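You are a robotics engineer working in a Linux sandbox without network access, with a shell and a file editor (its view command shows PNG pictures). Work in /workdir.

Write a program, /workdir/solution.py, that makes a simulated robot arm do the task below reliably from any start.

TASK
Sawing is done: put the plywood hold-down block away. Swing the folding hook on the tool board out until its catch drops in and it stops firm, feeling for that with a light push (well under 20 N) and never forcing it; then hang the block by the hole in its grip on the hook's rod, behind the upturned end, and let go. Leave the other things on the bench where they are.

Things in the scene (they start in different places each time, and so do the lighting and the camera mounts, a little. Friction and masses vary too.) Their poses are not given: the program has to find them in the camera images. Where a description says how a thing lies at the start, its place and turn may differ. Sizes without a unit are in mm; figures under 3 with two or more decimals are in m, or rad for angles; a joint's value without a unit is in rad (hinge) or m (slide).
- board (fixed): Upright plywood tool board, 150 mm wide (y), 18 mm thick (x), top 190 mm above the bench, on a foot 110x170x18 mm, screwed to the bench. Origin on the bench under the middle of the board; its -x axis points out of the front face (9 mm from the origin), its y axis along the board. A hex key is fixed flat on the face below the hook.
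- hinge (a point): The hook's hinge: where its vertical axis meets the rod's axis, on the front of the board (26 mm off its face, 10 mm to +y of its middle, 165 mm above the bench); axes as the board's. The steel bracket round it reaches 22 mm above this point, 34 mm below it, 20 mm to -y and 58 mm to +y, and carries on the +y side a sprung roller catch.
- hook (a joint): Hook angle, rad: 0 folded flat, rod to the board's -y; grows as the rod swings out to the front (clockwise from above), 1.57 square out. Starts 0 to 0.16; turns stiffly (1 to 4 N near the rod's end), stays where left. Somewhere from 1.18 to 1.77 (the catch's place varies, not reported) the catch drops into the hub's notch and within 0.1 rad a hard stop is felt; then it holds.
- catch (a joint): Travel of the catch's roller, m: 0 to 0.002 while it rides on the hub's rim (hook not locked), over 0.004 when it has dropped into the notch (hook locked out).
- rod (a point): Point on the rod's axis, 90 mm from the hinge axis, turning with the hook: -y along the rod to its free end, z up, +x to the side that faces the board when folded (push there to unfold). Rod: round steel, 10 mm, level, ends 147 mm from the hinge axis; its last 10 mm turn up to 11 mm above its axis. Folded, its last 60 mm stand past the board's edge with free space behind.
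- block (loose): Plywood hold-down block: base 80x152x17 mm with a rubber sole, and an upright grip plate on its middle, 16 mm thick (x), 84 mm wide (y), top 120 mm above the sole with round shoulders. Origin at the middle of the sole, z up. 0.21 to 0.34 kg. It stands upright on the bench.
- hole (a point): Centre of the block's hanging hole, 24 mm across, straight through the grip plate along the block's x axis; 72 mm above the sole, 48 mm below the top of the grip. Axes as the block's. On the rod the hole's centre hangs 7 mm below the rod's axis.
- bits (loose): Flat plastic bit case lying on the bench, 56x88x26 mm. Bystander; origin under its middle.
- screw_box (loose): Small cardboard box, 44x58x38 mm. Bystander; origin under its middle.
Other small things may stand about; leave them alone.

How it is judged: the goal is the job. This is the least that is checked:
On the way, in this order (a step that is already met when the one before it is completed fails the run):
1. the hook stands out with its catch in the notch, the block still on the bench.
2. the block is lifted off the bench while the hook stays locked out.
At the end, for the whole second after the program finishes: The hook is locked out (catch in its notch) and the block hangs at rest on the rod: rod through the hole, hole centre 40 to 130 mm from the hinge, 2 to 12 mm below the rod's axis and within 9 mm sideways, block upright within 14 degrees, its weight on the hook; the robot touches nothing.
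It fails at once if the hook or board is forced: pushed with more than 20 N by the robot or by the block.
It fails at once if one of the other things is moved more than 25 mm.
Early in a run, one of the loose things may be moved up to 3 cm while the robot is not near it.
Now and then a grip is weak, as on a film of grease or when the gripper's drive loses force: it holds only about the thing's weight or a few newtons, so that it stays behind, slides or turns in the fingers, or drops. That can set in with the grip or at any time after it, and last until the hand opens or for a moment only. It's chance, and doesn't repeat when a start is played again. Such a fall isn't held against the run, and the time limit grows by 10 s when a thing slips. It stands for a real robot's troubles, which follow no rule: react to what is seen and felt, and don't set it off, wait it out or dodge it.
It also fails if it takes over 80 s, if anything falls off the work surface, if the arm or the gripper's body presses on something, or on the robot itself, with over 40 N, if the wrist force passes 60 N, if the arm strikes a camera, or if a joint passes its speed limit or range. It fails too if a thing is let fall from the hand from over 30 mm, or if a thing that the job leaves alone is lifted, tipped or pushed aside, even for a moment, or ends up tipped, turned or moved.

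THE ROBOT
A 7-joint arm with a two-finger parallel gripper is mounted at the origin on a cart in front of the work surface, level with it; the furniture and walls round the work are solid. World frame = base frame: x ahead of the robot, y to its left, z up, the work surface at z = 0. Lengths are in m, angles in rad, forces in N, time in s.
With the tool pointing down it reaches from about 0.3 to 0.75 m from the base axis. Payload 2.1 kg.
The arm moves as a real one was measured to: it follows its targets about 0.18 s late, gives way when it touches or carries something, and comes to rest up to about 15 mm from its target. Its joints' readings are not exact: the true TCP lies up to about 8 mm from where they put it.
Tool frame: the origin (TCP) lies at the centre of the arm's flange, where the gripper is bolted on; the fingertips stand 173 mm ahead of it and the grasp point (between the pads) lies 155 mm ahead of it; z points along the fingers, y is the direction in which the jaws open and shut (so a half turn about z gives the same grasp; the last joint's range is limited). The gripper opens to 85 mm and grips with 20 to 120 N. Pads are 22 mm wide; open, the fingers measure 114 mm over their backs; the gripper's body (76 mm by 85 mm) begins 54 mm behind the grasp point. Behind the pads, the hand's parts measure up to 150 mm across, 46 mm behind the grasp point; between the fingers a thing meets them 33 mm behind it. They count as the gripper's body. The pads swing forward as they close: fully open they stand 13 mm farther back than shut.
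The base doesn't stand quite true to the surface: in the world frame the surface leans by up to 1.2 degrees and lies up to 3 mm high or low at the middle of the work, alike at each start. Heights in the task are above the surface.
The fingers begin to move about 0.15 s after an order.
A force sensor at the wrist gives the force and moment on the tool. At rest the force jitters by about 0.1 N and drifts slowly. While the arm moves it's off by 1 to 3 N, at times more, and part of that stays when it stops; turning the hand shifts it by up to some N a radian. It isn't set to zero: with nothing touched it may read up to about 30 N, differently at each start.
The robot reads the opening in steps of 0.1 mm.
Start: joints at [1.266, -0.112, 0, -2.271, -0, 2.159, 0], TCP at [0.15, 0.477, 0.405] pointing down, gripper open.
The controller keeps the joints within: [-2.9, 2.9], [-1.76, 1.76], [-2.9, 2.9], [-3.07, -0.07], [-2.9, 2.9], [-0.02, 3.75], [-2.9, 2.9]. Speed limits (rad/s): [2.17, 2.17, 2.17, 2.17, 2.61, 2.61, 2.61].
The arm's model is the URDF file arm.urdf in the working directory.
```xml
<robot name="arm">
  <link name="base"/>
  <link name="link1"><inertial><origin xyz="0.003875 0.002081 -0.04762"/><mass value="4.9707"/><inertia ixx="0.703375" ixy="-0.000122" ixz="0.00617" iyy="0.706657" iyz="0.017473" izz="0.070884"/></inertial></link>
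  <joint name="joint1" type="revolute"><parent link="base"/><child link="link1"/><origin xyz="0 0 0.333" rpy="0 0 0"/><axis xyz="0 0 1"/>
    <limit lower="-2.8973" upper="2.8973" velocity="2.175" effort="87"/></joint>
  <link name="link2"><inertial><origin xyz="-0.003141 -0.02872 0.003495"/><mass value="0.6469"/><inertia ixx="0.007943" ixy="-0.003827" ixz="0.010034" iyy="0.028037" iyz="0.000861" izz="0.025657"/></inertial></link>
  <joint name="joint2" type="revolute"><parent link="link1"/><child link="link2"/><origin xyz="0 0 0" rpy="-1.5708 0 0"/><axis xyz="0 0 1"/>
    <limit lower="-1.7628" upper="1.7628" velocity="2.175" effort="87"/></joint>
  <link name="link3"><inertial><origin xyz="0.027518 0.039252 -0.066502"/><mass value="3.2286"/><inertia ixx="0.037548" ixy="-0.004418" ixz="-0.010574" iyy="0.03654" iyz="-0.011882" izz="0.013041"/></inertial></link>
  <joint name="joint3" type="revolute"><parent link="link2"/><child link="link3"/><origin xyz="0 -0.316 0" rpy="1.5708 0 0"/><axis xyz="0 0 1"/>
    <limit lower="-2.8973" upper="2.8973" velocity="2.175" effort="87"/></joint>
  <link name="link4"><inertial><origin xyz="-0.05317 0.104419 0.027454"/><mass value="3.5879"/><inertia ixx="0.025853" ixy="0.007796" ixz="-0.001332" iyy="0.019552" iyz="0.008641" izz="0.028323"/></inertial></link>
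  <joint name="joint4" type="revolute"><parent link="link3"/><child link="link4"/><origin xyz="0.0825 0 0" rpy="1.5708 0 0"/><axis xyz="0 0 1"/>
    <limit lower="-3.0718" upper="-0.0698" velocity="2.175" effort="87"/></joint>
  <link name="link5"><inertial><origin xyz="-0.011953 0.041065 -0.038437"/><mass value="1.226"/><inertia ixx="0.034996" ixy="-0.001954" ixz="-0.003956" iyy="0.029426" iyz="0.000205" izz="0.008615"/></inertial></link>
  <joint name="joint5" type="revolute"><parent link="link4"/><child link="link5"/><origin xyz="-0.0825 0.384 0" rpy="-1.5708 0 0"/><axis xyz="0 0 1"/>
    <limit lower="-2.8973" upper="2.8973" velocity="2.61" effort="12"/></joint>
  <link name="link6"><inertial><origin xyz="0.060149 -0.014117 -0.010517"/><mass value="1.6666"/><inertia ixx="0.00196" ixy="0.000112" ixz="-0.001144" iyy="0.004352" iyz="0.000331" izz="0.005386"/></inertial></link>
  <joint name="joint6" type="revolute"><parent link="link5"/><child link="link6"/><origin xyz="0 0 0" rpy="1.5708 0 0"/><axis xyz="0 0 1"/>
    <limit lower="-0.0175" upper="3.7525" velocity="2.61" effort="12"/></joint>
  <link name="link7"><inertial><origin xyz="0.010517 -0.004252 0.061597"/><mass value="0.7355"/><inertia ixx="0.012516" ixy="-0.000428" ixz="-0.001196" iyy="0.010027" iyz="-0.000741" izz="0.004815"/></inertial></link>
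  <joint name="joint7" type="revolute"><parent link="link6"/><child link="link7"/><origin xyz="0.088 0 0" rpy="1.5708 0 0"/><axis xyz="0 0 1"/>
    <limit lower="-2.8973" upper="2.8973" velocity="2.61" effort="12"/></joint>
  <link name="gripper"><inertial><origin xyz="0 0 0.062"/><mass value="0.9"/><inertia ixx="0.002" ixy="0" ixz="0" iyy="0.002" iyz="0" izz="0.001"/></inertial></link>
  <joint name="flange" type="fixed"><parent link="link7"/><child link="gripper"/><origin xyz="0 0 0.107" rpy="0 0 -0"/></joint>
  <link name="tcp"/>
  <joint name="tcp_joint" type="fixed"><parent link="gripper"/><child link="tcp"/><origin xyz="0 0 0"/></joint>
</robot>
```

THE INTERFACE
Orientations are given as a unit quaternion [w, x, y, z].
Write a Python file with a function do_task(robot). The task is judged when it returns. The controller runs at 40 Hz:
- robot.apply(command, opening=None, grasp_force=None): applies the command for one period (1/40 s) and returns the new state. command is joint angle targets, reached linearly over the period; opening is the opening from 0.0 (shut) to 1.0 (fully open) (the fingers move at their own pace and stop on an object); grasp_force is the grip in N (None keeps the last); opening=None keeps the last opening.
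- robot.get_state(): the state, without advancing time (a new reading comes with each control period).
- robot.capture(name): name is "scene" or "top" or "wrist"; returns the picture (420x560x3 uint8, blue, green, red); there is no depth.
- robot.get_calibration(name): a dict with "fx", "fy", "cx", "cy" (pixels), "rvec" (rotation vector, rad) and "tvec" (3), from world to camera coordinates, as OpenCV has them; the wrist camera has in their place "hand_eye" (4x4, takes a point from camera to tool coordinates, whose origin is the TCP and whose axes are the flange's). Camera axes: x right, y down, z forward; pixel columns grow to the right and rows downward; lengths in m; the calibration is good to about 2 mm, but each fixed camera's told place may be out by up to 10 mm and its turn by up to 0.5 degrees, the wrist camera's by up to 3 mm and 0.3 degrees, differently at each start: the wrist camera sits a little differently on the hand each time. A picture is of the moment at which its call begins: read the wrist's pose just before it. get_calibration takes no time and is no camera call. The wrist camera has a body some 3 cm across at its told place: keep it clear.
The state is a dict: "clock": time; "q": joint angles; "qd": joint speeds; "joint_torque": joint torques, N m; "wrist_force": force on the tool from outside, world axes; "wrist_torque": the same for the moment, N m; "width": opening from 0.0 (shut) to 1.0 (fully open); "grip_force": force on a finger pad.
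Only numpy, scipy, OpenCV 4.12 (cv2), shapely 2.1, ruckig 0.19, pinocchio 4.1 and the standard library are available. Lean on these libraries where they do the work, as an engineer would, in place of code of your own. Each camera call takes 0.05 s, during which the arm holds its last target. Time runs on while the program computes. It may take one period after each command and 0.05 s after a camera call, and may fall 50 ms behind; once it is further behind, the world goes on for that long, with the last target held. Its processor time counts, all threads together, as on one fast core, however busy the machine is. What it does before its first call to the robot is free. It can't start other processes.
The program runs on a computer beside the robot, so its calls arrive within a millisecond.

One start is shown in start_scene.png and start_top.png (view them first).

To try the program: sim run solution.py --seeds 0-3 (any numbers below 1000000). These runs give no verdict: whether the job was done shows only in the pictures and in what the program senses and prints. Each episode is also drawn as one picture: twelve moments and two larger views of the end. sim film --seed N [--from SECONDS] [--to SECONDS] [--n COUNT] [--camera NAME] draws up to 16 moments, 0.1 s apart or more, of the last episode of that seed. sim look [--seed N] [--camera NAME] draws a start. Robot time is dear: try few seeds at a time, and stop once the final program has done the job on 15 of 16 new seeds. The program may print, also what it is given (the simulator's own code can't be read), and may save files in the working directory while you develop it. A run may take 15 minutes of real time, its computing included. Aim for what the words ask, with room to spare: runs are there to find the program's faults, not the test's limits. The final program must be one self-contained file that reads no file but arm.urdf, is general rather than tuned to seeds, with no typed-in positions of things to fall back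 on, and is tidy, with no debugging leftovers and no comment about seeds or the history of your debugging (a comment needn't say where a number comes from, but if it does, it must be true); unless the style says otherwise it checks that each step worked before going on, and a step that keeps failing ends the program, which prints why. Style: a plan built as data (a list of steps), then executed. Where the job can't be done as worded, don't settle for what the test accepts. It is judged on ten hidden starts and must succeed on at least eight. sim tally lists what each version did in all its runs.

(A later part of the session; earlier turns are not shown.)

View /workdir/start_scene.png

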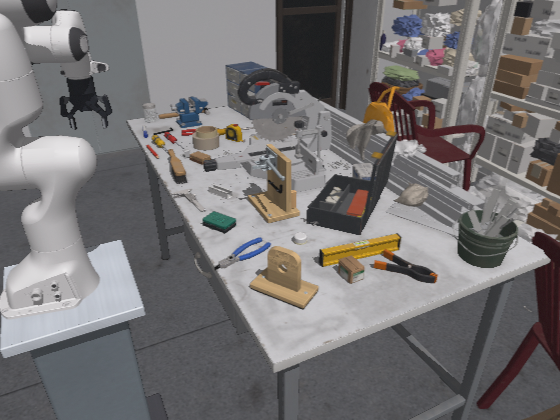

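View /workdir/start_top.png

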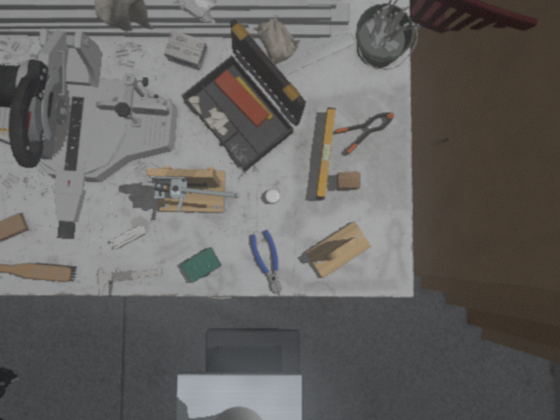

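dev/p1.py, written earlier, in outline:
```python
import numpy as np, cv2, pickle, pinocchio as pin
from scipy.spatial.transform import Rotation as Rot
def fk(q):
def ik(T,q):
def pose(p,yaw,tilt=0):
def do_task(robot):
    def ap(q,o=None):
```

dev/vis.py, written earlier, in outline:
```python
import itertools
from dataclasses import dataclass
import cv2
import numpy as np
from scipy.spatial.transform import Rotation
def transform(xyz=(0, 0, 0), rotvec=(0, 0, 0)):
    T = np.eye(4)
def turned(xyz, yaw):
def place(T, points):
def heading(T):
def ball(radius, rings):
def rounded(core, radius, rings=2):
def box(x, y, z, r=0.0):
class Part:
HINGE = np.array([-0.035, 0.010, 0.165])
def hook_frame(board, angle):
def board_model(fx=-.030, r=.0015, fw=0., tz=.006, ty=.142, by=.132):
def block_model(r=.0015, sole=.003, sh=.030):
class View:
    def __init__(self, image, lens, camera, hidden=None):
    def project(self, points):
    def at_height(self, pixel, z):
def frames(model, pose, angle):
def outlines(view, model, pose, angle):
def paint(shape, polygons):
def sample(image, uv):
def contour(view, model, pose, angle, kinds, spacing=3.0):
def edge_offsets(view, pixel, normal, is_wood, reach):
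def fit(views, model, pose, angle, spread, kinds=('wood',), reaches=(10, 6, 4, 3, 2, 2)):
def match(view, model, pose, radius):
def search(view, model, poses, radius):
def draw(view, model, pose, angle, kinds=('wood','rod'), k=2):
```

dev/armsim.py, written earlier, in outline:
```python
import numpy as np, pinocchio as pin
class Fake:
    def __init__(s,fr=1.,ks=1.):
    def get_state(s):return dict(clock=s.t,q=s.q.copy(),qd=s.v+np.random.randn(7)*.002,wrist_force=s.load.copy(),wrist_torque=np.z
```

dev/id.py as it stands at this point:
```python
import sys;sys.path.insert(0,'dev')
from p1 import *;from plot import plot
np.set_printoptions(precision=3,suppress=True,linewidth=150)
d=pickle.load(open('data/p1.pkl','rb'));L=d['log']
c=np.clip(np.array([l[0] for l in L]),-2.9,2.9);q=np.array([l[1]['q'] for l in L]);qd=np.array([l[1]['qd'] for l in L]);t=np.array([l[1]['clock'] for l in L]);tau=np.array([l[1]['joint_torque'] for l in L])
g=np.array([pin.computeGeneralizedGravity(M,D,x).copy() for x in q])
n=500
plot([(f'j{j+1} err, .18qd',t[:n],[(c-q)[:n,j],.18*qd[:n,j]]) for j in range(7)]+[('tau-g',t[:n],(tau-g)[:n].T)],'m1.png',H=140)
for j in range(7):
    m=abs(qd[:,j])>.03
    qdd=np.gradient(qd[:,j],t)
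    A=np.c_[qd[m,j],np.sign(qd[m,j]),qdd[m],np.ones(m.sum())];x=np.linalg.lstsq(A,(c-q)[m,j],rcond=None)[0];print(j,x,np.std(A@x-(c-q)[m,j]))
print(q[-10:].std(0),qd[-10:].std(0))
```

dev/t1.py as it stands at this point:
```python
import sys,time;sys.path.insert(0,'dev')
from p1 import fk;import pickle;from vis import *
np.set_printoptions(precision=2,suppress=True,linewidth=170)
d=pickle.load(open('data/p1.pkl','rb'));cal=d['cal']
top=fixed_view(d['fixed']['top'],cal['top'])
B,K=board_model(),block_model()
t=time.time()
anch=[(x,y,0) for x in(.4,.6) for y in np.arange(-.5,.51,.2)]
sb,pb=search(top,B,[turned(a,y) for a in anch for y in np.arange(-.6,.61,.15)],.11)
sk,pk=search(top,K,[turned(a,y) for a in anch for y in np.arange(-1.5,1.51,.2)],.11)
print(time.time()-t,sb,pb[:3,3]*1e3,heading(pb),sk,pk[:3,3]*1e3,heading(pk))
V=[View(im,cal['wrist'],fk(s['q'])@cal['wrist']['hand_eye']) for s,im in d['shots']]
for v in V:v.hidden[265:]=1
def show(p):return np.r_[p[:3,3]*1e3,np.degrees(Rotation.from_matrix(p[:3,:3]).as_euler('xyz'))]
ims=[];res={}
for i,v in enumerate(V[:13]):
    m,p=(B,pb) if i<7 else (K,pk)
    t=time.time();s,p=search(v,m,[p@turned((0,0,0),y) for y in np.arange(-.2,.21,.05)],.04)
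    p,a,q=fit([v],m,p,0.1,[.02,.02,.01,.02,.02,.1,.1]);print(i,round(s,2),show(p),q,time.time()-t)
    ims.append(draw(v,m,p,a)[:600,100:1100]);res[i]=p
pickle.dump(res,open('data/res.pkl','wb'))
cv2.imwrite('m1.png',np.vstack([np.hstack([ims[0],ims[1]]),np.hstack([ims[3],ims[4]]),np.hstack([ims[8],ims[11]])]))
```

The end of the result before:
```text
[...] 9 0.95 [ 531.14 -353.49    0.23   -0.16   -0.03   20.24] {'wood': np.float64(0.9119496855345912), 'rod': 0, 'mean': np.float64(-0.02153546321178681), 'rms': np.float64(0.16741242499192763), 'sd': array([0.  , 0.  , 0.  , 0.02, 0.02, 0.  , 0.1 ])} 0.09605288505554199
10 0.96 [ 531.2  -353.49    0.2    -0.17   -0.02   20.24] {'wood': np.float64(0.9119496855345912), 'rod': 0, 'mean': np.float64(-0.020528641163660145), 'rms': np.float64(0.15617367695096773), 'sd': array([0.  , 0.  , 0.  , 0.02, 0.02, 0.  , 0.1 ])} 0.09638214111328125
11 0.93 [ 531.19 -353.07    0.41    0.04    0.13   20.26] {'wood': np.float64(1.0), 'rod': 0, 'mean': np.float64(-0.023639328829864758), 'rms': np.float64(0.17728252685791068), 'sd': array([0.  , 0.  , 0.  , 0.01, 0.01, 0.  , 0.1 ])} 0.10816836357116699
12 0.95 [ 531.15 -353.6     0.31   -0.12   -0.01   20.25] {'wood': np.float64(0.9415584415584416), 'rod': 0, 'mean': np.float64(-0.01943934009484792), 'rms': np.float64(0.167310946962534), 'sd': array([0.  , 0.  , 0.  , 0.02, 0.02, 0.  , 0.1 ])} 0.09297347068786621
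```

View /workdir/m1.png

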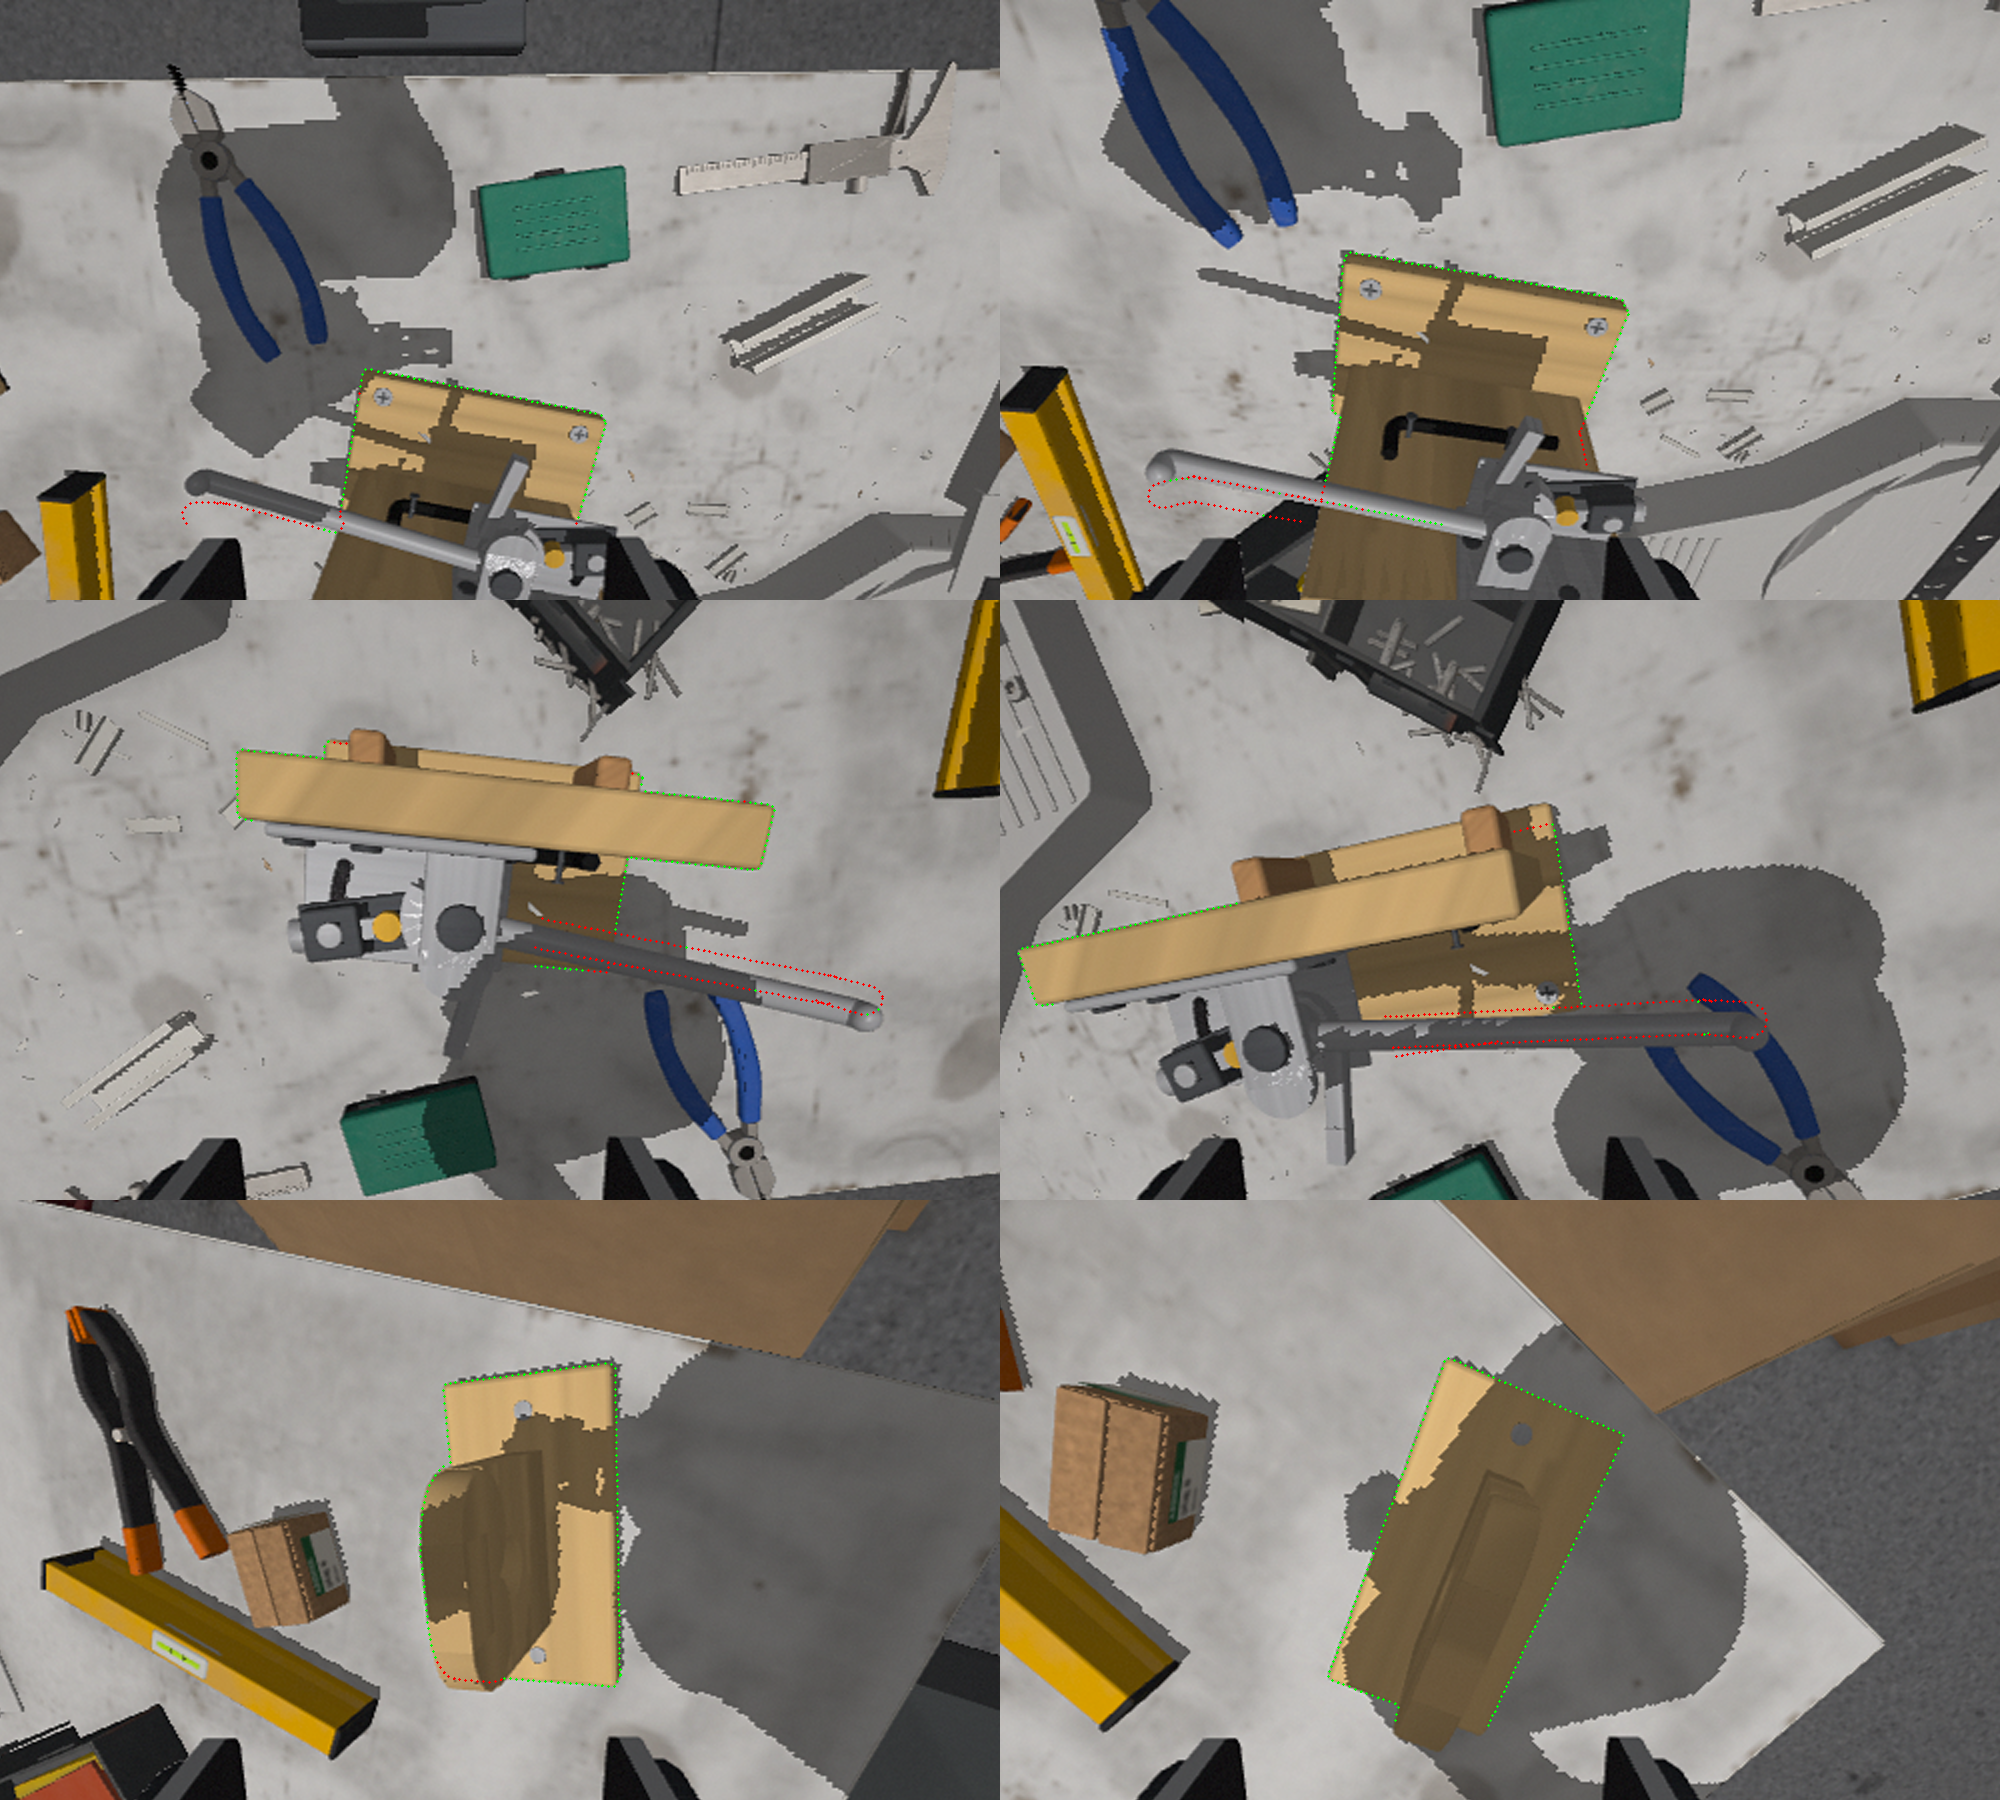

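```bash
cd /workdir; cat > dev/t2.py <<'E'
import sys,time;sys.path.insert(0,'dev')
from p1 import fk;import pickle;from vis import *
np.set_printoptions(precision=2,suppress=True,linewidth=170)
d=pickle.load(open('data/p1.pkl','rb'));cal=d['cal'];res=pickle.load(open('data/res.pkl','rb'))
V=[View(im,cal['wrist'],fk(s['q'])@cal['wrist']['hand_eye']) for s,im in d['shots']]
for v in V:
    dark=cv2.dilate((v.image.max(2)<45).astype(np.uint8),np.ones((15,15),np.uint8));v.hidden[262:]=dark[262:];v.hidden[350:]=1
def show(p):return np.r_[p[:3,3]*1e3,np.degrees(Rotation.from_matrix(p[:3,:3]).as_euler('xyz'))]
def cost(v,m,p,a,kinds):
    part, local, pixel, normal = contour(v, m, p, a, kinds)
    off, found = edge_offsets(v, pixel, normal, np.array([p.kind == 'wood' for p in m])[part], 2)
    return np.where(found,np.minimum(off**2,1),1).mean()
S=[.02,.02,.01,.02,.02,.1,.1]
for fx in np.arange(-.026,-.015,.001):
    m=board_model(fx=fx);o=[]
    for i in (0,1,2,3,4):
        p=res[i]@transform((-.030-fx if i<3 else 0,0,0)) if i!=3 else res[4];p,a,q=fit([V[i]],m,p,.1,S,reaches=(14,10,6,4,3,2,2));o+=[cost(V[i],m,p,a,('wood',)),np.degrees(np.arccos(p[2,2]))]
    print(round(fx,3),np.array(o))
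for sh in np.arange(.02,.042,.002):
    m=block_model(sh=sh);o=[]
    for i in (7,8,9,11):
        p,a,q=fit([V[i]],m,res[i],.1,S);o+=[cost(V[i],m,p,a,('wood',))*10]
    print(round(sh,3),np.array(o))
E
python3 dev/t2.py
```

```text
-0.026 [0.09 0.1  0.14 0.31 0.16 1.89 0.15 1.97 0.09 1.95]
-0.025 [0.1  0.06 0.14 0.34 0.15 1.69 0.14 1.69 0.06 1.77]
-0.024 [0.08 0.21 0.14 0.4  0.12 1.46 0.14 1.39 0.04 1.53]
-0.023 [0.08 0.34 0.11 0.44 0.09 1.19 0.13 1.1  0.09 1.37]
-0.022 [0.05 0.54 0.11 0.48 0.08 0.89 0.13 0.81 0.12 1.05]
-0.021 [0.03 0.38 0.08 0.48 0.07 0.61 0.14 0.55 0.13 0.74]
-0.02 [0.04 0.32 0.06 0.5  0.07 0.35 0.17 0.36 0.13 0.48]
-0.019 [0.04 0.45 0.05 0.54 0.07 0.19 0.21 0.41 0.13 0.29]
-0.018 [0.04 0.67 0.07 0.67 0.07 0.32 0.27 0.63 0.13 0.39]
-0.017 [0.05 0.91 0.12 0.67 0.08 0.63 0.28 0.92 0.13 0.65]
-0.016 [0.06 1.14 0.14 0.71 0.13 0.73 0.28 1.22 0.13 0.96]
0.02 [0.24 1.55 0.39 0.42]
0.022 [0.24 1.16 0.33 0.53]
0.024 [0.24 0.87 0.36 0.83]
0.026 [0.24 1.18 0.74 0.96]
0.028 [0.24 1.21 0.75 0.93]
0.03 [0.24 1.47 1.15 0.94]
0.032 [0.24 1.71 1.14 0.97]
0.034 [0.24 2.13 0.73 0.9 ]
0.036 [0.24 2.28 0.73 0.91]
0.038 [0.24 2.23 0.73 0.9 ]
0.04 [0.24 2.34 0.73 0.9 ]
```

```bash
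cd /workdir; cat > solution.py <<'E'
"""Swing a tool board's folding hook out to its catch and hang the hold-down block on it.

The board and the block are found by fitting their outlines in the pictures. The
hook's final place and the block are both measured with the wrist camera in the
attitude in which the block is hung, so that errors of its mounting cancel.
The job itself is the list PLAN at the end of the file.
"""
import itertools
from collections import Counter, deque
from typing import Callable, NamedTuple, Optional

import cv2
import numpy as np
import pinocchio as pin
import ruckig
from scipy.spatial.transform import Rotation, Slerp

PERIOD = 1 / 40
GRASP_DEPTH = 0.155          # flange to grasp point
STROKE = 0.085

HINGE = np.array([-0.035, 0.010, 0.165])   # in the board's frame
ROD_LENGTH = 0.147
HOLE = np.array([0.0, 0.0, 0.072])         # in the block's frame
HANG_DROP = 0.007            # hole centre below the rod's axis, hanging
LOCK_RANGE = (1.18, 1.87)

PUSH_RADIUS = 0.115          # where the fingers straddle the rod
FORK_OPENING = 0.030
STOP_RISE = 5.0              # force above the hook's sliding friction that means the stop
PUSH_LIMIT = 11.0
BUMP_LIMIT = 7.0

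GRIP_HEIGHT = 0.110          # grasp point above the sole; the fingertips stay clear of the hole
GRIP_OPENING = 0.045
GRIP_FORCE = 70.0
STANDOFF = ROD_LENGTH + 0.022
HANG_RADIUS = 0.100
TIP_MIDDLE = 0.003           # middle of the upturned end above the rod's axis


class StepFailed(Exception):
    """A step did not do what it should; the message says how."""


def require(condition, reason):
    if not condition:
        raise StepFailed(reason)


# ---------------------------------------------------------------- frames

def transform(xyz=(0, 0, 0), rotvec=(0, 0, 0)):
    T = np.eye(4)
    T[:3, :3] = pin.exp3(np.array(rotvec, float))
    T[:3, 3] = xyz
    return T


def turned(xyz, yaw):
    return transform(xyz, (0, 0, yaw))


def place(T, points):
    return np.asarray(points) @ T[:3, :3].T + T[:3, 3]


def heading(T):
    return np.arctan2(T[1, 0], T[0, 0])


def tilt(T):
    return np.arccos(np.clip(T[2, 2], -1, 1))


def hand_at(frame, xyz, yaw):
    """Pose of the hand pointing down in `frame`, its x axis at `yaw`."""
    return frame @ turned(xyz, yaw) @ transform(rotvec=(np.pi, 0, 0))


def hook_frame(board, angle):
    """Frame on the hinge with the rod along its -y axis."""
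    return board @ turned(HINGE, -angle)


# ---------------------------------------------------------------- shapes

class Part(NamedTuple):
    """A convex piece: 'wood' and 'rod' are fitted, 'cover' only hides what is behind it."""
    kind: str
    points: np.ndarray


def rounded(core, radius, rings):
    lat, lon = np.meshgrid(np.linspace(-np.pi / 2, np.pi / 2, 2 * rings + 1),
                           np.arange(4 * rings) * np.pi / 2 / rings)
    ball = np.stack([np.cos(lat) * np.cos(lon), np.cos(lat) * np.sin(lon), np.sin(lat)], -1)
    ball = np.unique(ball.reshape(-1, 3).round(9), axis=0)
    return (np.asarray(core)[:, None] + radius * ball).reshape(-1, 3)


def box(x, y, z, bevel=0.0015):
    corners = itertools.product(*[(low + bevel, high - bevel) for low, high in (x, y, z)])
    return rounded(list(corners), bevel, 2)


def grip_plate(shoulder=0.024):
    rim = [(0.042 - shoulder * (1 - np.cos(a)), 0.120 - shoulder * (1 - np.sin(a)))
           for a in np.linspace(0, np.pi / 2, 9)] + [(0.042, 0.015)]
    return np.array([(x, side * y, z) for y, z in rim for side in (-1, 1) for x in (-0.008, 0.008)])


BOARD = [
    Part('wood', box((-0.009, 0.009), (-0.075, 0.075), (0.010, 0.190))),
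    Part('wood', box((-0.0745, 0.0355), (-0.085, 0.085), (0.0, 0.018))),
    Part('cover', box((0.009, 0.028), (-0.062, 0.062), (0.018, 0.075))),      # braces
    Part('cover', box((-0.058, -0.009), (-0.012, 0.070), (0.130, 0.188))),    # bracket
    Part('rod', rounded([(0, -0.024, 0), (0, -0.132, 0)], 0.005, 6)),         # in the hook's frame
    Part('rod', rounded([(0, -0.132, 0), (0, -0.142, 0.006)], 0.005, 6)),
]
BLOCK = [
    Part('wood', box((-0.040, 0.040), (-0.076, 0.076), (0.003, 0.017))),
    Part('wood', grip_plate()),
]


# ---------------------------------------------------------------- vision

class View:
    """A picture with its camera's pose and a map of what is coloured like plywood."""

    def __init__(self, image, lens, camera):
        self.focal = np.array([lens['fx'], lens['fy']])
        self.centre = np.array([lens['cx'], lens['cy']])
        self.camera = camera
        self.inverse = np.linalg.inv(camera)
        self.hidden = np.zeros(image.shape[:2], np.uint8)
        pixels = image[::4, ::4].reshape(-1, 3).astype(np.float32)
        high, low = pixels.max(1), pixels.min(1)
        white = np.median(pixels[(high - low < 0.22 * high) & (high > 60)], axis=0)
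        self.colour = image.astype(np.float32) * (white.mean() / white)
        blue, green, red = cv2.split(self.colour)
        self.warmth = red - blue
        self.chroma = self.warmth / (red + green + blue + 1)
        hue = (green - blue) / np.maximum(self.warmth, 1)
        self.wood = ((self.chroma > 0.07) & (self.chroma < 0.34) & (hue > 0.5) & (hue < 1.1)
                     & (red > 40)).astype(np.float32)

    def project(self, points):
        p = place(self.inverse, points)
        return p[..., :2] / np.maximum(p[..., 2:], 0.01) * self.focal + self.centre

    def at_height(self, pixel, z):
        ray = self.camera[:3, :3] @ np.r_[(pixel - self.centre) / self.focal, 1]
        return self.camera[:3, 3] + ray * (z - self.camera[2, 3]) / ray[2]

    def hide(self, *solids):
        hulls = [cv2.convexHull(self.project(s).astype(np.float32))[:, 0] for s in solids]
        self.hidden |= paint(self.hidden.shape, hulls)


def paint(shape, polygons):
    mask = np.zeros(shape, np.uint8)
    for polygon in polygons:
        cv2.fillConvexPoly(mask, np.round(polygon * 8).astype(np.int32), 1, shift=3)
    return mask


def sample(image, pixels):
    pixels = pixels.astype(np.float32)
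    return cv2.remap(image, pixels[..., 0], pixels[..., 1], cv2.INTER_LINEAR,
                     borderMode=cv2.BORDER_REPLICATE)


def outlines(view, model, pose, angle):
    """Each part's outline, as pixels and as points in the part's own frame."""
    result = []
    for part in model:
        frame = hook_frame(pose, angle) if part.kind == 'rod' else pose
        pixels = view.project(place(frame, part.points)).astype(np.float32)
        hull = cv2.convexHull(pixels, returnPoints=False).ravel()
        result.append((pixels[hull], part.points[hull]))
    return result


class Contour(NamedTuple):
    on_rod: np.ndarray
    points: np.ndarray
    normals: np.ndarray

    def pixels(self, view, pose, angle):
        return view.project(np.where(self.on_rod[:, None], place(hook_frame(pose, angle), self.points),
                                     place(pose, self.points)))


def contour(view, model, pose, angle, kinds):
    """Points, three pixels apart, along the stretches of the outline that should be in sight."""
    polygons = outlines(view, model, pose, angle)
    pieces = []
    for i, (part, (corners, solid)) in enumerate(zip(model, polygons)):
        if part.kind not in kinds:
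            continue
        sides = np.roll(corners, -1, 0) - corners
        lengths = np.linalg.norm(sides, axis=1) + 1e-9
        ends = np.cumsum(lengths)
        along = np.arange(0, ends[-1], max(3.0, ends[-1] / 600))
        k = np.searchsorted(ends, along)
        share = (1 - (ends[k] - along) / lengths[k])[:, None]
        points = solid[k] + share * (np.roll(solid, -1, 0) - solid)[k]
        normals = np.c_[sides[k, 1], -sides[k, 0]] / lengths[k, None]
        piece = Contour(np.full(len(k), part.kind == 'rod'), points, normals)
        others = [p[0] for j, p in enumerate(polygons)
                  if j != i and (part.kind == 'wood' or model[j].kind != 'wood')]
        blocked = paint(view.hidden.shape, others) | view.hidden
        blocked[:4] = blocked[-4:] = blocked[:, :4] = blocked[:, -4:] = 1
        outside = piece.pixels(view, pose, angle)[:, None] + normals[:, None] * [[1.5], [4.0]]
        clear = sample(blocked, outside).max(1) == 0
        pieces.append([column[clear] for column in piece])
    return Contour(*map(np.concatenate, zip(*pieces)))


def edge_offsets(view, line, pixels, reach):
    """Distance along each normal to the edge in the picture, and whether there is one."""
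    t = np.arange(-reach - 2.5, reach + 2.51, 0.5)
    probes = pixels[:, None] + line.normals[:, None] * t[:, None]
    warmth, wood, colour = (sample(a, probes) for a in (view.warmth, view.wood, view.colour))
    t = t[4:-4]

    def shifted(profile, k):
        return profile[:, 4 + k:4 + k + len(t)]

    on_rod = line.on_rod[:, None]
    slope = np.where(on_rod, np.abs(shifted(colour, -1) - shifted(colour, 1)).mean(2),
                     np.maximum(shifted(warmth, -1) - shifted(warmth, 1), 0))
    strength = slope * (on_rod | ((shifted(wood, -4) > 0.5) & (shifted(wood, 4) < 0.5)))
    peak = (np.sqrt(strength) * np.exp(-0.5 * (t / reach) ** 2)).argmax(1)
    weight = slope ** 2 * (np.abs(t - t[peak, None]) < 1.1)
    return (weight * t).sum(1) / (weight.sum(1) + 1e-9), strength[np.arange(len(peak)), peak] > 8


class Fit(NamedTuple):
    pose: np.ndarray
    angle: float
    support: float           # share of the outline that lies on an edge


def fit(views, model, pose, spread, angle=0.0, kinds=('wood',), reaches=(10, 6, 4, 3, 2, 2)):
    """Pull the outline onto the pictures' edges.

    `spread` is how far the pose may be off along and about its own axes, then the hook's angle.
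    """
    def state(x):
        return pose @ transform(x[:3], x[3:6]), angle + x[6]

    prior = np.asarray(spread, float) ** -2
    x = np.zeros(7)
    for reach in reaches:
        rows = []
        nudged = [state(x + dx) for dx in np.eye(7) * 1e-5]
        for view in views:
            line = contour(view, model, *state(x), kinds)
            if len(line.points):
                pixels = line.pixels(view, *state(x))
                jacobian = [((line.pixels(view, *s) - pixels) * line.normals).sum(1) / 1e-5 for s in nudged]
                rows.append((np.transpose(jacobian), *edge_offsets(view, line, pixels, reach)))
        if not rows:
            return Fit(pose, angle, 0.0)
        J, offsets, found = map(np.concatenate, zip(*rows))
        dx = np.zeros(7)
        for _ in range(4):
            weight = found / (1 + ((offsets - J @ dx) / (0.25 * reach)) ** 2)
            dx = np.linalg.solve(J.T * weight @ J + np.diag(prior), J.T * weight @ offsets - prior * x)
        x = x + dx
    return Fit(*state(x), np.mean(found & (np.abs(offsets - J @ dx) < 1)))


def match(view, model, pose, radius):
    """Slide the wooden silhouette up to `radius` over the bench; returns the best score and pose."""
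    polygons = [p[0] for p in outlines(view, model, pose, 0.0)]
    anchor = place(pose, (0, 0, 0.03))
    scale = view.focal[0] / place(view.inverse, anchor)[2]
    rim, shift = max(2, int(0.012 * scale)), int(radius * scale)
    low = np.floor(np.vstack(polygons).min(0)).astype(int) - rim
    size = np.ceil(np.vstack(polygons).max(0)).astype(int) + rim - low
    wood = paint(size[::-1], [p - low for p, part in zip(polygons, model) if part.kind == 'wood'])
    rest = paint(size[::-1], [p - low for p, part in zip(polygons, model) if part.kind != 'wood'])
    inside = wood > rest
    around = cv2.dilate(wood, np.ones((2 * rim + 1,) * 2, np.uint8)) > (wood | rest)
    template = (inside / inside.sum() - around / around.sum()).astype(np.float32)
    window = cv2.warpAffine(view.wood, np.float32(np.c_[np.eye(2), shift - low]),
                            (size + 2 * shift).tolist(), flags=cv2.INTER_NEAREST)
    _, score, _, best = cv2.minMaxLoc(cv2.matchTemplate(window, template, cv2.TM_CCORR))
    moved = view.at_height(view.project(anchor) + best - shift, anchor[2]) - anchor
    return score, transform(moved) @ pose


def best_match(view, model, poses, turns, radius):
    return max((match(view, model, pose @ turned((0, 0, 0), turn), radius)
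                for pose in poses for turn in turns), key=lambda m: m[0])


def search_bench(view, model, turns):
    """The best place for the model anywhere in the arm's reach."""
    tiles = [transform((x, y, 0)) for x in (0.42, 0.64) for y in np.linspace(-0.44, 0.44, 5)]
    _, pose = best_match(view, model, tiles, turns, 0.12)
    return best_match(view, model, [pose], np.linspace(-0.2, 0.2, 9), 0.03)


def rod_angle(views, board, angles):
    """The one of `angles` at which most of the rod's outline lies on edges."""
    lines = [contour(view, BOARD, board, np.median(angles), ('rod',)) for view in views]

    def support(angle):
        total = 0
        for view, line in zip(views, lines):
            if len(line.points):
                offsets, found = edge_offsets(view, line, line.pixels(view, board, angle), 2)
                total += np.sum(found * np.exp(-offsets ** 2 / 2))
        return total

    return max(angles, key=support)


# ---------------------------------------------------------------- arm

class Arm:
    """Moves the hand (the tool frame at the grasp point) and makes up for the arm's lag and friction."""

    # Spring, damper and friction of the arm's own controller, fitted to its logged motion.
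    JOINT_SPRING = np.diag([43.0, 30, 47, 25, 36, 26, 10])
    TOOL_SPRING = np.diag([400.0] * 3 + [13.0] * 3)
    JOINT_DAMPER = np.diag([6.5, 6.4, 4.2, 6.2, 3.8, 2.8, 1.4])
    TOOL_DAMPER = np.diag([37.0] * 3 + [1.7] * 3)
    FRICTION = np.array([0.55, 1.25, 0.45, 1.2, 0.98, 0.5, 0.5])

    def __init__(self, robot):
        self.robot = robot
        self.model = pin.buildModelFromUrdf('arm.urdf')
        self.data = self.model.createData()
        self.tcp = self.model.getFrameId('tcp')
        self.state = robot.get_state()
        self.targets = deque([np.array(self.state['q'])] * 4, maxlen=4)
        self.forces = deque([self.state['wrist_force']], maxlen=8)
        self.zero = np.array(self.state['wrist_force'])
        self.integral = np.zeros(7)
        self.opening = STROKE

    def flange(self, q):
        return pin.updateFramePlacement(self.model, self.data, self.tcp).homogeneous \
            if pin.forwardKinematics(self.model, self.data, q) is None else None

    def jacobian(self, q):
        return pin.computeFrameJacobian(self.model, self.data, q, self.tcp, pin.LOCAL_WORLD_ALIGNED)

    @property
    def hand(self):
        return self.flange(self.state['q']) @ transform((0, 0, GRASP_DEPTH))

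    @property
    def goal(self):
        return self.flange(self.targets[-1]) @ transform((0, 0, GRASP_DEPTH))

    @property
    def gap(self):
        return self.state['width'] * STROKE

    @property
    def force(self):
        return np.mean(list(self.forces)[-3:], axis=0) - self.zero

    def tare(self):
        self.zero = np.mean(self.forces, axis=0)

    def solve(self, hand):
        """Joint angles for a pose next to the last target, with the elbow kept upright."""
        wanted = hand @ transform((0, 0, -GRASP_DEPTH))
        q = self.targets[-1]
        for _ in range(3):
            T = self.flange(q)
            error = np.r_[wanted[:3, 3] - T[:3, 3], pin.log3(wanted[:3, :3] @ T[:3, :3].T),
                          np.clip(-q[2], -1e-3, 1e-3)]
            J = np.vstack([self.jacobian(q), np.eye(7)[2]])
            q = q + np.linalg.solve(J.T @ J + 1e-5 * np.eye(7), J.T @ error)
        require(np.all(q > self.model.lowerPositionLimit + 0.05)
                and np.all(q < self.model.upperPositionLimit - 0.05)
                and np.all(np.abs(q - self.targets[-1]) < 0.8 * PERIOD * self.model.velocityLimit),
                'the move is beyond the arm')
        return q

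    def servo(self, q):
        """One control period towards joint angles q."""
        self.targets.append(q)
        due, older, old, _ = self.targets
        speed = (q - old) / PERIOD
        acceleration = (q - 2 * old + older) / PERIOD ** 2
        error = due - self.state['q']
        J = self.jacobian(q)
        spring = self.JOINT_SPRING + J.T @ self.TOOL_SPRING @ J
        damper = self.JOINT_DAMPER + J.T @ self.TOOL_DAMPER @ J
        mass = pin.crba(self.model, self.data, q)
        bound = 1.5 * self.FRICTION + 1.5
        self.integral = np.clip(self.integral + 3.0 * PERIOD * spring @ error, -bound, bound)
        torque = (damper @ speed + mass @ acceleration + self.integral
                  + 0.8 * self.FRICTION * np.tanh(speed / 0.01 + error / 0.003))
        command = q + 0.7 * error + np.linalg.solve(spring, torque)
        self.state = self.robot.apply(command, self.opening / STROKE, GRIP_FORCE)
        self.forces.append(self.state['wrist_force'])

    def hold(self, seconds):
        for _ in range(round(seconds / PERIOD)):
            self.servo(self.targets[-1])

    def halt(self):
        """Give up the rest of a move and stay where the arm is."""
        self.targets.extend([np.array(self.state['q'])] * 4)

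    def follow(self, path, length, speed, until=None):
        """Run along path(0..1); returns True if `until` cut the move short."""
        request = ruckig.InputParameter(1)
        request.current_position, request.target_position = [0.0], [max(length, 1e-4)]
        request.max_velocity, request.max_acceleration, request.max_jerk = [speed], [0.7], [4.0]
        profile = ruckig.Trajectory(1)
        ruckig.Ruckig(1).calculate(request, profile)
        for t in np.arange(PERIOD, profile.duration + 4 * PERIOD, PERIOD):
            share = profile.at_time(min(t, profile.duration))[0][0] / max(length, 1e-4)
            self.servo(self.solve(path(np.clip(share, 0, 1))))
            if until and until():
                self.halt()
                return True
        return False

    def move(self, goal, speed=0.35, until=None):
        """Straight line to the pose `goal`."""
        start = self.goal
        ends = Rotation.from_matrix([start[:3, :3], goal[:3, :3]])
        attitude = Slerp([0, 1], ends)
        way = goal[:3, 3] - start[:3, 3]
        length = max(np.linalg.norm(way), 0.25 * (ends[1] * ends[0].inv()).magnitude())
        return self.follow(lambda s: transform(start[:3, 3] + s * way, attitude(s).as_rotvec()),
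                           length, speed, until)

    def rise_to(self, z, speed=0.25):
        self.move(transform((0, 0, max(0.0, z - self.goal[2, 3]))) @ self.goal, speed)

    def set_fingers(self, opening):
        """Order an opening and wait until the fingers have stopped."""
        self.opening = opening
        self.hold(0.25)
        for _ in range(20):
            before = self.gap
            self.hold(0.075)
            if abs(self.gap - before) < 2e-4:
                break

    def look(self):
        """A wrist picture with the fingers masked out."""
        self.hold(0.2)
        lens = self.robot.get_calibration('wrist')
        self.state = self.robot.get_state()
        flange = self.flange(self.state['q'])
        view = View(self.robot.capture('wrist'), lens, flange @ np.array(lens['hand_eye']))
        half = self.gap / 2
        tip = 0.175 - 0.013 * (self.gap / STROKE) ** 2
        fingers = [box((-0.015, 0.015), (-half - 0.012, half + 0.012), (0.130, tip)),
                   box((-0.018, 0.018), (-half - 0.022, half + 0.022), (0.100, tip - 0.030)),
                   box((-0.022, 0.022), (-0.075, 0.075), (0.060, 0.112))]
        view.hide(*(place(flange, solid) for solid in fingers))
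        return view

    def overview(self):
        lens = self.robot.get_calibration('top')
        return View(self.robot.capture('top'), lens, np.linalg.inv(transform(lens['tvec'], lens['rvec'])))


# ---------------------------------------------------------------- steps

ON_BENCH = (0.02, 0.02, 0.01, 0.02, 0.02, 0.1, 0.05)


class Job:
    """What is known so far, and the steps that act on it."""

    def __init__(self, robot):
        self.arm = Arm(robot)
        self.board = None
        self.angle = 0.0
        self.block = None
        self.held = None         # the block in the hand's frame

    @property
    def hook(self):
        return hook_frame(self.board, self.angle)

    def survey(self, poses):
        views = []
        for pose in poses:
            self.arm.move(pose)
            views.append(self.arm.look())
        return views

    def measure_hook(self, views, angles):
        wood = fit(views, BOARD, self.board, ON_BENCH, np.median(angles))
        angle = rod_angle(views, wood.pose, angles)
        whole = fit(views, BOARD, wood.pose, ON_BENCH, angle, ('wood', 'rod'), (3, 2, 2))
        print('hook', show(whole.pose), angle, whole.angle, wood.support, whole.support)
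        require(whole.support > 0.5, 'the board does not match its picture')
        self.board, self.angle = whole.pose, whole.angle

    def find_things(self):
        view = self.arm.overview()
        score, self.board = search_bench(view, BOARD, np.linspace(-0.6, 0.6, 7))
        require(score > 0.35, 'no tool board in sight')
        view.wood[paint(view.wood.shape, [p[0] for p in outlines(view, BOARD, self.board, 0.0)]) > 0] = 0
        score2, self.block = search_bench(view, BLOCK, np.linspace(-1.45, 1.45, 12))
        print('top', score, show(self.board), score2, show(self.block))
        require(score2 > 0.45, 'no block in sight')

    def measure_board(self):
        self.arm.opening = FORK_OPENING
        views = self.survey([hand_at(self.board, (x, 0.03, 0.31), np.pi / 2) for x in (-0.13, -0.03)])
        _, self.board = best_match(views[0], BOARD, [self.board], np.linspace(-0.2, 0.2, 9), 0.04)
        self.measure_hook(views, np.arange(-0.03, 0.22, 0.008))

    def fork(self, angle, height=0.004):
        return hand_at(hook_frame(self.board, angle), (0, -PUSH_RADIUS, height), np.pi / 2)

    def swing_hook(self):
        arm = self.arm
        arm.move(self.fork(self.angle, 0.05))
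        arm.hold(0.2)
        arm.tare()
        require(not arm.move(self.fork(self.angle), 0.08, lambda: np.linalg.norm(arm.force) > BUMP_LIMIT),
                'the fingers met something on the way down to the rod')
        slack = (FORK_OPENING / 2 - 0.005) / PUSH_RADIUS
        pushes = []

        def push():
            pushes.append(arm.force @ hook_frame(self.board, 0)[:3, :3] @ (np.cos(reached()), -np.sin(reached()), 0))
            return pushes[-1]

        def reached():
            x, y, _ = place(np.linalg.inv(hook_frame(self.board, 0)), arm.hand[:3, 3])
            return np.arctan2(-x, -y)

        def arc(start, end, speed, limit):
            return arm.follow(lambda s: self.fork(start + s * (end - start)),
                              abs(end - start) * PUSH_RADIUS, speed, lambda: push() > limit)

        slow_from = LOCK_RANGE[0] - 0.05 + slack
        require(not arc(self.angle, slow_from, 0.055, PUSH_LIMIT), 'the hook jams before its catch')
        sliding = np.median(pushes[-25:-5])
        stopped = arc(slow_from, LOCK_RANGE[1] + 0.08 + slack, 0.022, min(sliding + STOP_RISE, PUSH_LIMIT))
        self.angle = reached() - slack
        print('swing', sliding, max(pushes), self.angle)
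        arm.move(self.fork(self.angle), 0.05)
        arm.move(self.fork(self.angle, 0.07), 0.2)
        require(stopped, 'no stop was felt')

    def confirm_lock(self):
        views = self.survey([hand_at(self.hook, (x, -0.06, 0.085), 0.0) for x in (0.0, 0.065, 0.13)])
        self.measure_hook(views, self.angle + np.arange(-0.12, 0.121, 0.008))

    def measure_block(self):
        arm = self.arm
        arm.opening = GRIP_OPENING
        if np.cos(heading(self.block)) < 0:
            self.block = self.block @ turned((0, 0, 0), np.pi)
        views = self.survey([hand_at(self.block, (0, -0.06, 0.25), -np.pi / 2)])
        score, self.block = best_match(views[0], BLOCK, [self.block], np.linspace(-0.4, 0.4, 11), 0.07)
        views += self.survey([hand_at(self.block, p, -np.pi / 2) for p in ((-0.09, -0.06, 0.19), (0, -0.03, 0.17))])
        first = fit(views[:1], BLOCK, self.block, ON_BENCH)
        found = fit(views, BLOCK, first.pose, ON_BENCH, reaches=(5, 3, 2, 2))
        print('block', score, show(first.pose), show(found.pose), found.support)
        require(found.support > 0.6, 'the block does not match its picture')
        self.block = found.pose

    def grip_block(self):
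        arm = self.arm
        arm.move(hand_at(self.block, (0, 0, GRIP_HEIGHT + 0.04), -np.pi / 2))
        arm.hold(0.1)
        arm.tare()
        require(not arm.move(hand_at(self.block, (0, 0, GRIP_HEIGHT), -np.pi / 2), 0.1,
                             lambda: np.linalg.norm(arm.force) > BUMP_LIMIT), 'the fingers met the block')
        arm.hold(0.2)
        arm.tare()
        self.held = np.linalg.inv(arm.hand) @ self.block
        print('held0', show(self.held))
        arm.set_fingers(0.0)
        print('gap', arm.gap, arm.force)
        self.check_grip()

    def check_grip(self):
        view = self.arm.look()
        f = fit([view], BLOCK, self.arm.hand @ self.held, (0.003, 0.005, 0.01, 0.05, 0.01, 0.02, 1))
        print('held', show(np.linalg.inv(self.held) @ np.linalg.inv(self.arm.hand) @ f.pose @ transform(HOLE)), f.support, self.arm.force, self.arm.gap)
        return view

    def holding(self, radius, side=0.0, height=TIP_MIDDLE):
        """Pose of the hand that puts the hole at a place in the hook's frame."""
        hole = self.hook @ turned((side, -radius, height), np.pi / 2)
        return hole @ transform(-HOLE) @ np.linalg.inv(self.held)

    def lift_block(self):
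        self.arm.rise_to(self.arm.goal[2, 3] + 0.02, 0.1)
        self.check_grip()
        self.arm.rise_to(self.holding(STANDOFF)[2, 3])

    def carry_block(self):
        self.arm.move(self.holding(STANDOFF + 0.015, 0.07), 0.25)
        self.arm.move(self.holding(STANDOFF), 0.15)
        self.arm.hold(0.3)
        view = self.check_grip()
        f = fit([view], BOARD, self.board, (0.002, 0.002, 0.001, 1e-4, 1e-4, 1e-4, 0.003), self.angle, ('rod',), (5, 3, 2, 2))
        print('rod', place(np.linalg.inv(self.hook) @ hook_frame(f.pose, f.angle), (0, -0.14, 0)) * 1000, f.support)

    def thread_block(self):
        arm = self.arm
        arm.tare()
        hit = arm.move(self.holding(ROD_LENGTH - 0.03), 0.025, lambda: np.linalg.norm(arm.force) > 5)
        print('thread', hit, arm.force)
        require(not hit, 'the block met the rod')
        self.check_grip()
        arm.move(self.holding(HANG_RADIUS, height=0.0), 0.04)

    def seat_block(self):
        arm = self.arm
        arm.hold(0.2)
        arm.tare()
        hit = arm.move(self.holding(HANG_RADIUS, height=-HANG_DROP - 0.006), 0.01, lambda: arm.force[2] > 2.5)
        print('seat', hit, arm.force, place(np.linalg.inv(self.hook) @ arm.hand @ self.held, HOLE) * 1000)
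        arm.set_fingers(0.04)
        arm.rise_to(arm.goal[2, 3] + 0.07, 0.12)

    def confirm_hanging(self):
        self.arm.move(hand_at(self.hook, (0.05, -0.15, 0.12), 0.0))
        for _ in range(4):
            view = self.arm.look()
            f = fit([view], BLOCK, self.hook @ turned((0, -HANG_RADIUS, -HANG_DROP), np.pi / 2) @ transform(-HOLE), (0.01, 0.005, 0.005, 0.1, 0.1, 0.1, 1))
            print('hang', show(np.linalg.inv(self.hook) @ f.pose @ transform(HOLE)), f.support)


def show(p):
    return np.r_[p[:3, 3] * 1e3, np.degrees(Rotation.from_matrix(p[:3, :3]).as_euler('xyz'))].round(2)


def do_task(robot):
    np.set_printoptions(precision=2, suppress=True, linewidth=170)
    job = Job(robot)
    for step in (Job.find_things, Job.measure_board, Job.swing_hook, Job.confirm_lock, Job.measure_block, Job.grip_block,
                 Job.lift_block, Job.carry_block, Job.thread_block, Job.seat_block, Job.confirm_hanging):
        print(step.__name__, round(job.arm.state['clock'], 1))
        try:
            step(job)
        except StepFailed as e:
            print('FAILED', e)
            return
E
cat > dev/rec.py <<'E'
import sys,pickle,traceback,zlib,numpy as np
sys.path.insert(0,'/workdir')
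import solution as S
class Rec:
    def __init__(s,r):s.r=r;s.log=[];s.shots=[];s.cal={n:r.get_calibration(n) for n in('scene','top','wrist')}
    def apply(s,c,opening=None,grasp_force=None):
        st=s.r.apply(c,opening,grasp_force);s.log.append((np.array(c),st,sys._getframe(1).f_locals['self'].targets[-3]));return st
    def get_state(s):return s.r.get_state()
    def get_calibration(s,n):return s.r.get_calibration(n)
    def capture(s,n):
        st=s.r.get_state();im=s.r.capture(n);f=sys._getframe(2);names=[]
        while f and len(names)<3:names.append(f.f_code.co_name);f=f.f_back
        s.shots.append((n,st,im,names));return im
def do_task(robot):
    r=Rec(robot)
    try:S.do_task(r)
    except Exception:traceback.print_exc(file=sys.stdout)
    finally:
        tag='%04x'%(zlib.crc32(r.cal['top']['tvec'].tobytes())&0xffff);print('saved',tag)
        pickle.dump(dict(cal=r.cal,log=r.log,shots=r.shots),open(f'data/r_{tag}.pkl','wb'))
E
cat > dev/dry.py <<'E'
import sys,pickle;sys.path[:0]=['.','dev']
import numpy as np,solution as S
from armsim import Fake
d=pickle.load(open('data/p1.pkl','rb'))
r=Fake();r.get_calibration=lambda n:d['cal'][n];r.capture=lambda n:d['fixed']['top'] if n=='top' else d['shots'][0][1]
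j=S.Job(r);j.find_things()
a=j.arm
print(np.allclose(M:=S.pin.crba(a.model,a.data,r.q),M.T))
a.move(S.hand_at(j.board,(-.13,.03,.31),np.pi/2));print(r.t,S.show(a.hand),S.show(a.goal));a.look()
try:j.swing_hook()
except S.StepFailed as e:print(e)
print(r.t,r.q);j.angle=1.5
a.move(S.hand_at(j.hook,(0,-.06,.085),0));print(r.t,r.q,S.show(a.hand))
j.held=np.linalg.inv(S.hand_at(np.eye(4),(0,0,.11),-np.pi/2));print(S.show(j.holding(.169)),S.show(j.holding(.169,.07)),S.show(S.hand_at(j.block,(0,0,.11),-np.pi/2)))
E
python3 dev/dry.py
```

```text
top 0.7617550492286682 [627.08  66.99   0.     0.     0.   -14.32] 0.9134030342102051 [ 529.08 -331.8     0.      0.      0.     16.93]
True
2.199999999999996 [ 5.0866e+02  1.2875e+02  3.1064e+02  1.7998e+02 -1.0000e-02  7.5710e+01] [ 508.55  128.22  310.   -180.     -0.     75.68]
swing 0.0 0.0 1.9536834327029204
no stop was felt
13.90000000000013 [ 2.95387340e-01 -2.11619684e-02 -3.02510587e-06 -2.20503802e+00
  0.00000000e+00  2.18138769e+00  9.26488355e-01]
15.450000000000152 [ 1.77521454e-01  1.84379903e-02 -3.02510587e-06 -2.11631675e+00
  0.00000000e+00  2.13545783e+00  1.93039757e+00] [ 5.3656e+02  9.6270e+01  2.4995e+02 -1.7996e+02  1.0000e-02 -1.0043e+02]
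[ 429.35  115.46  206.   -180.      0.   -100.27] [ 416.87   46.58  206.   -180.      0.   -100.27] [ 529.08 -331.8   110.    180.      0.    -73.07]
```

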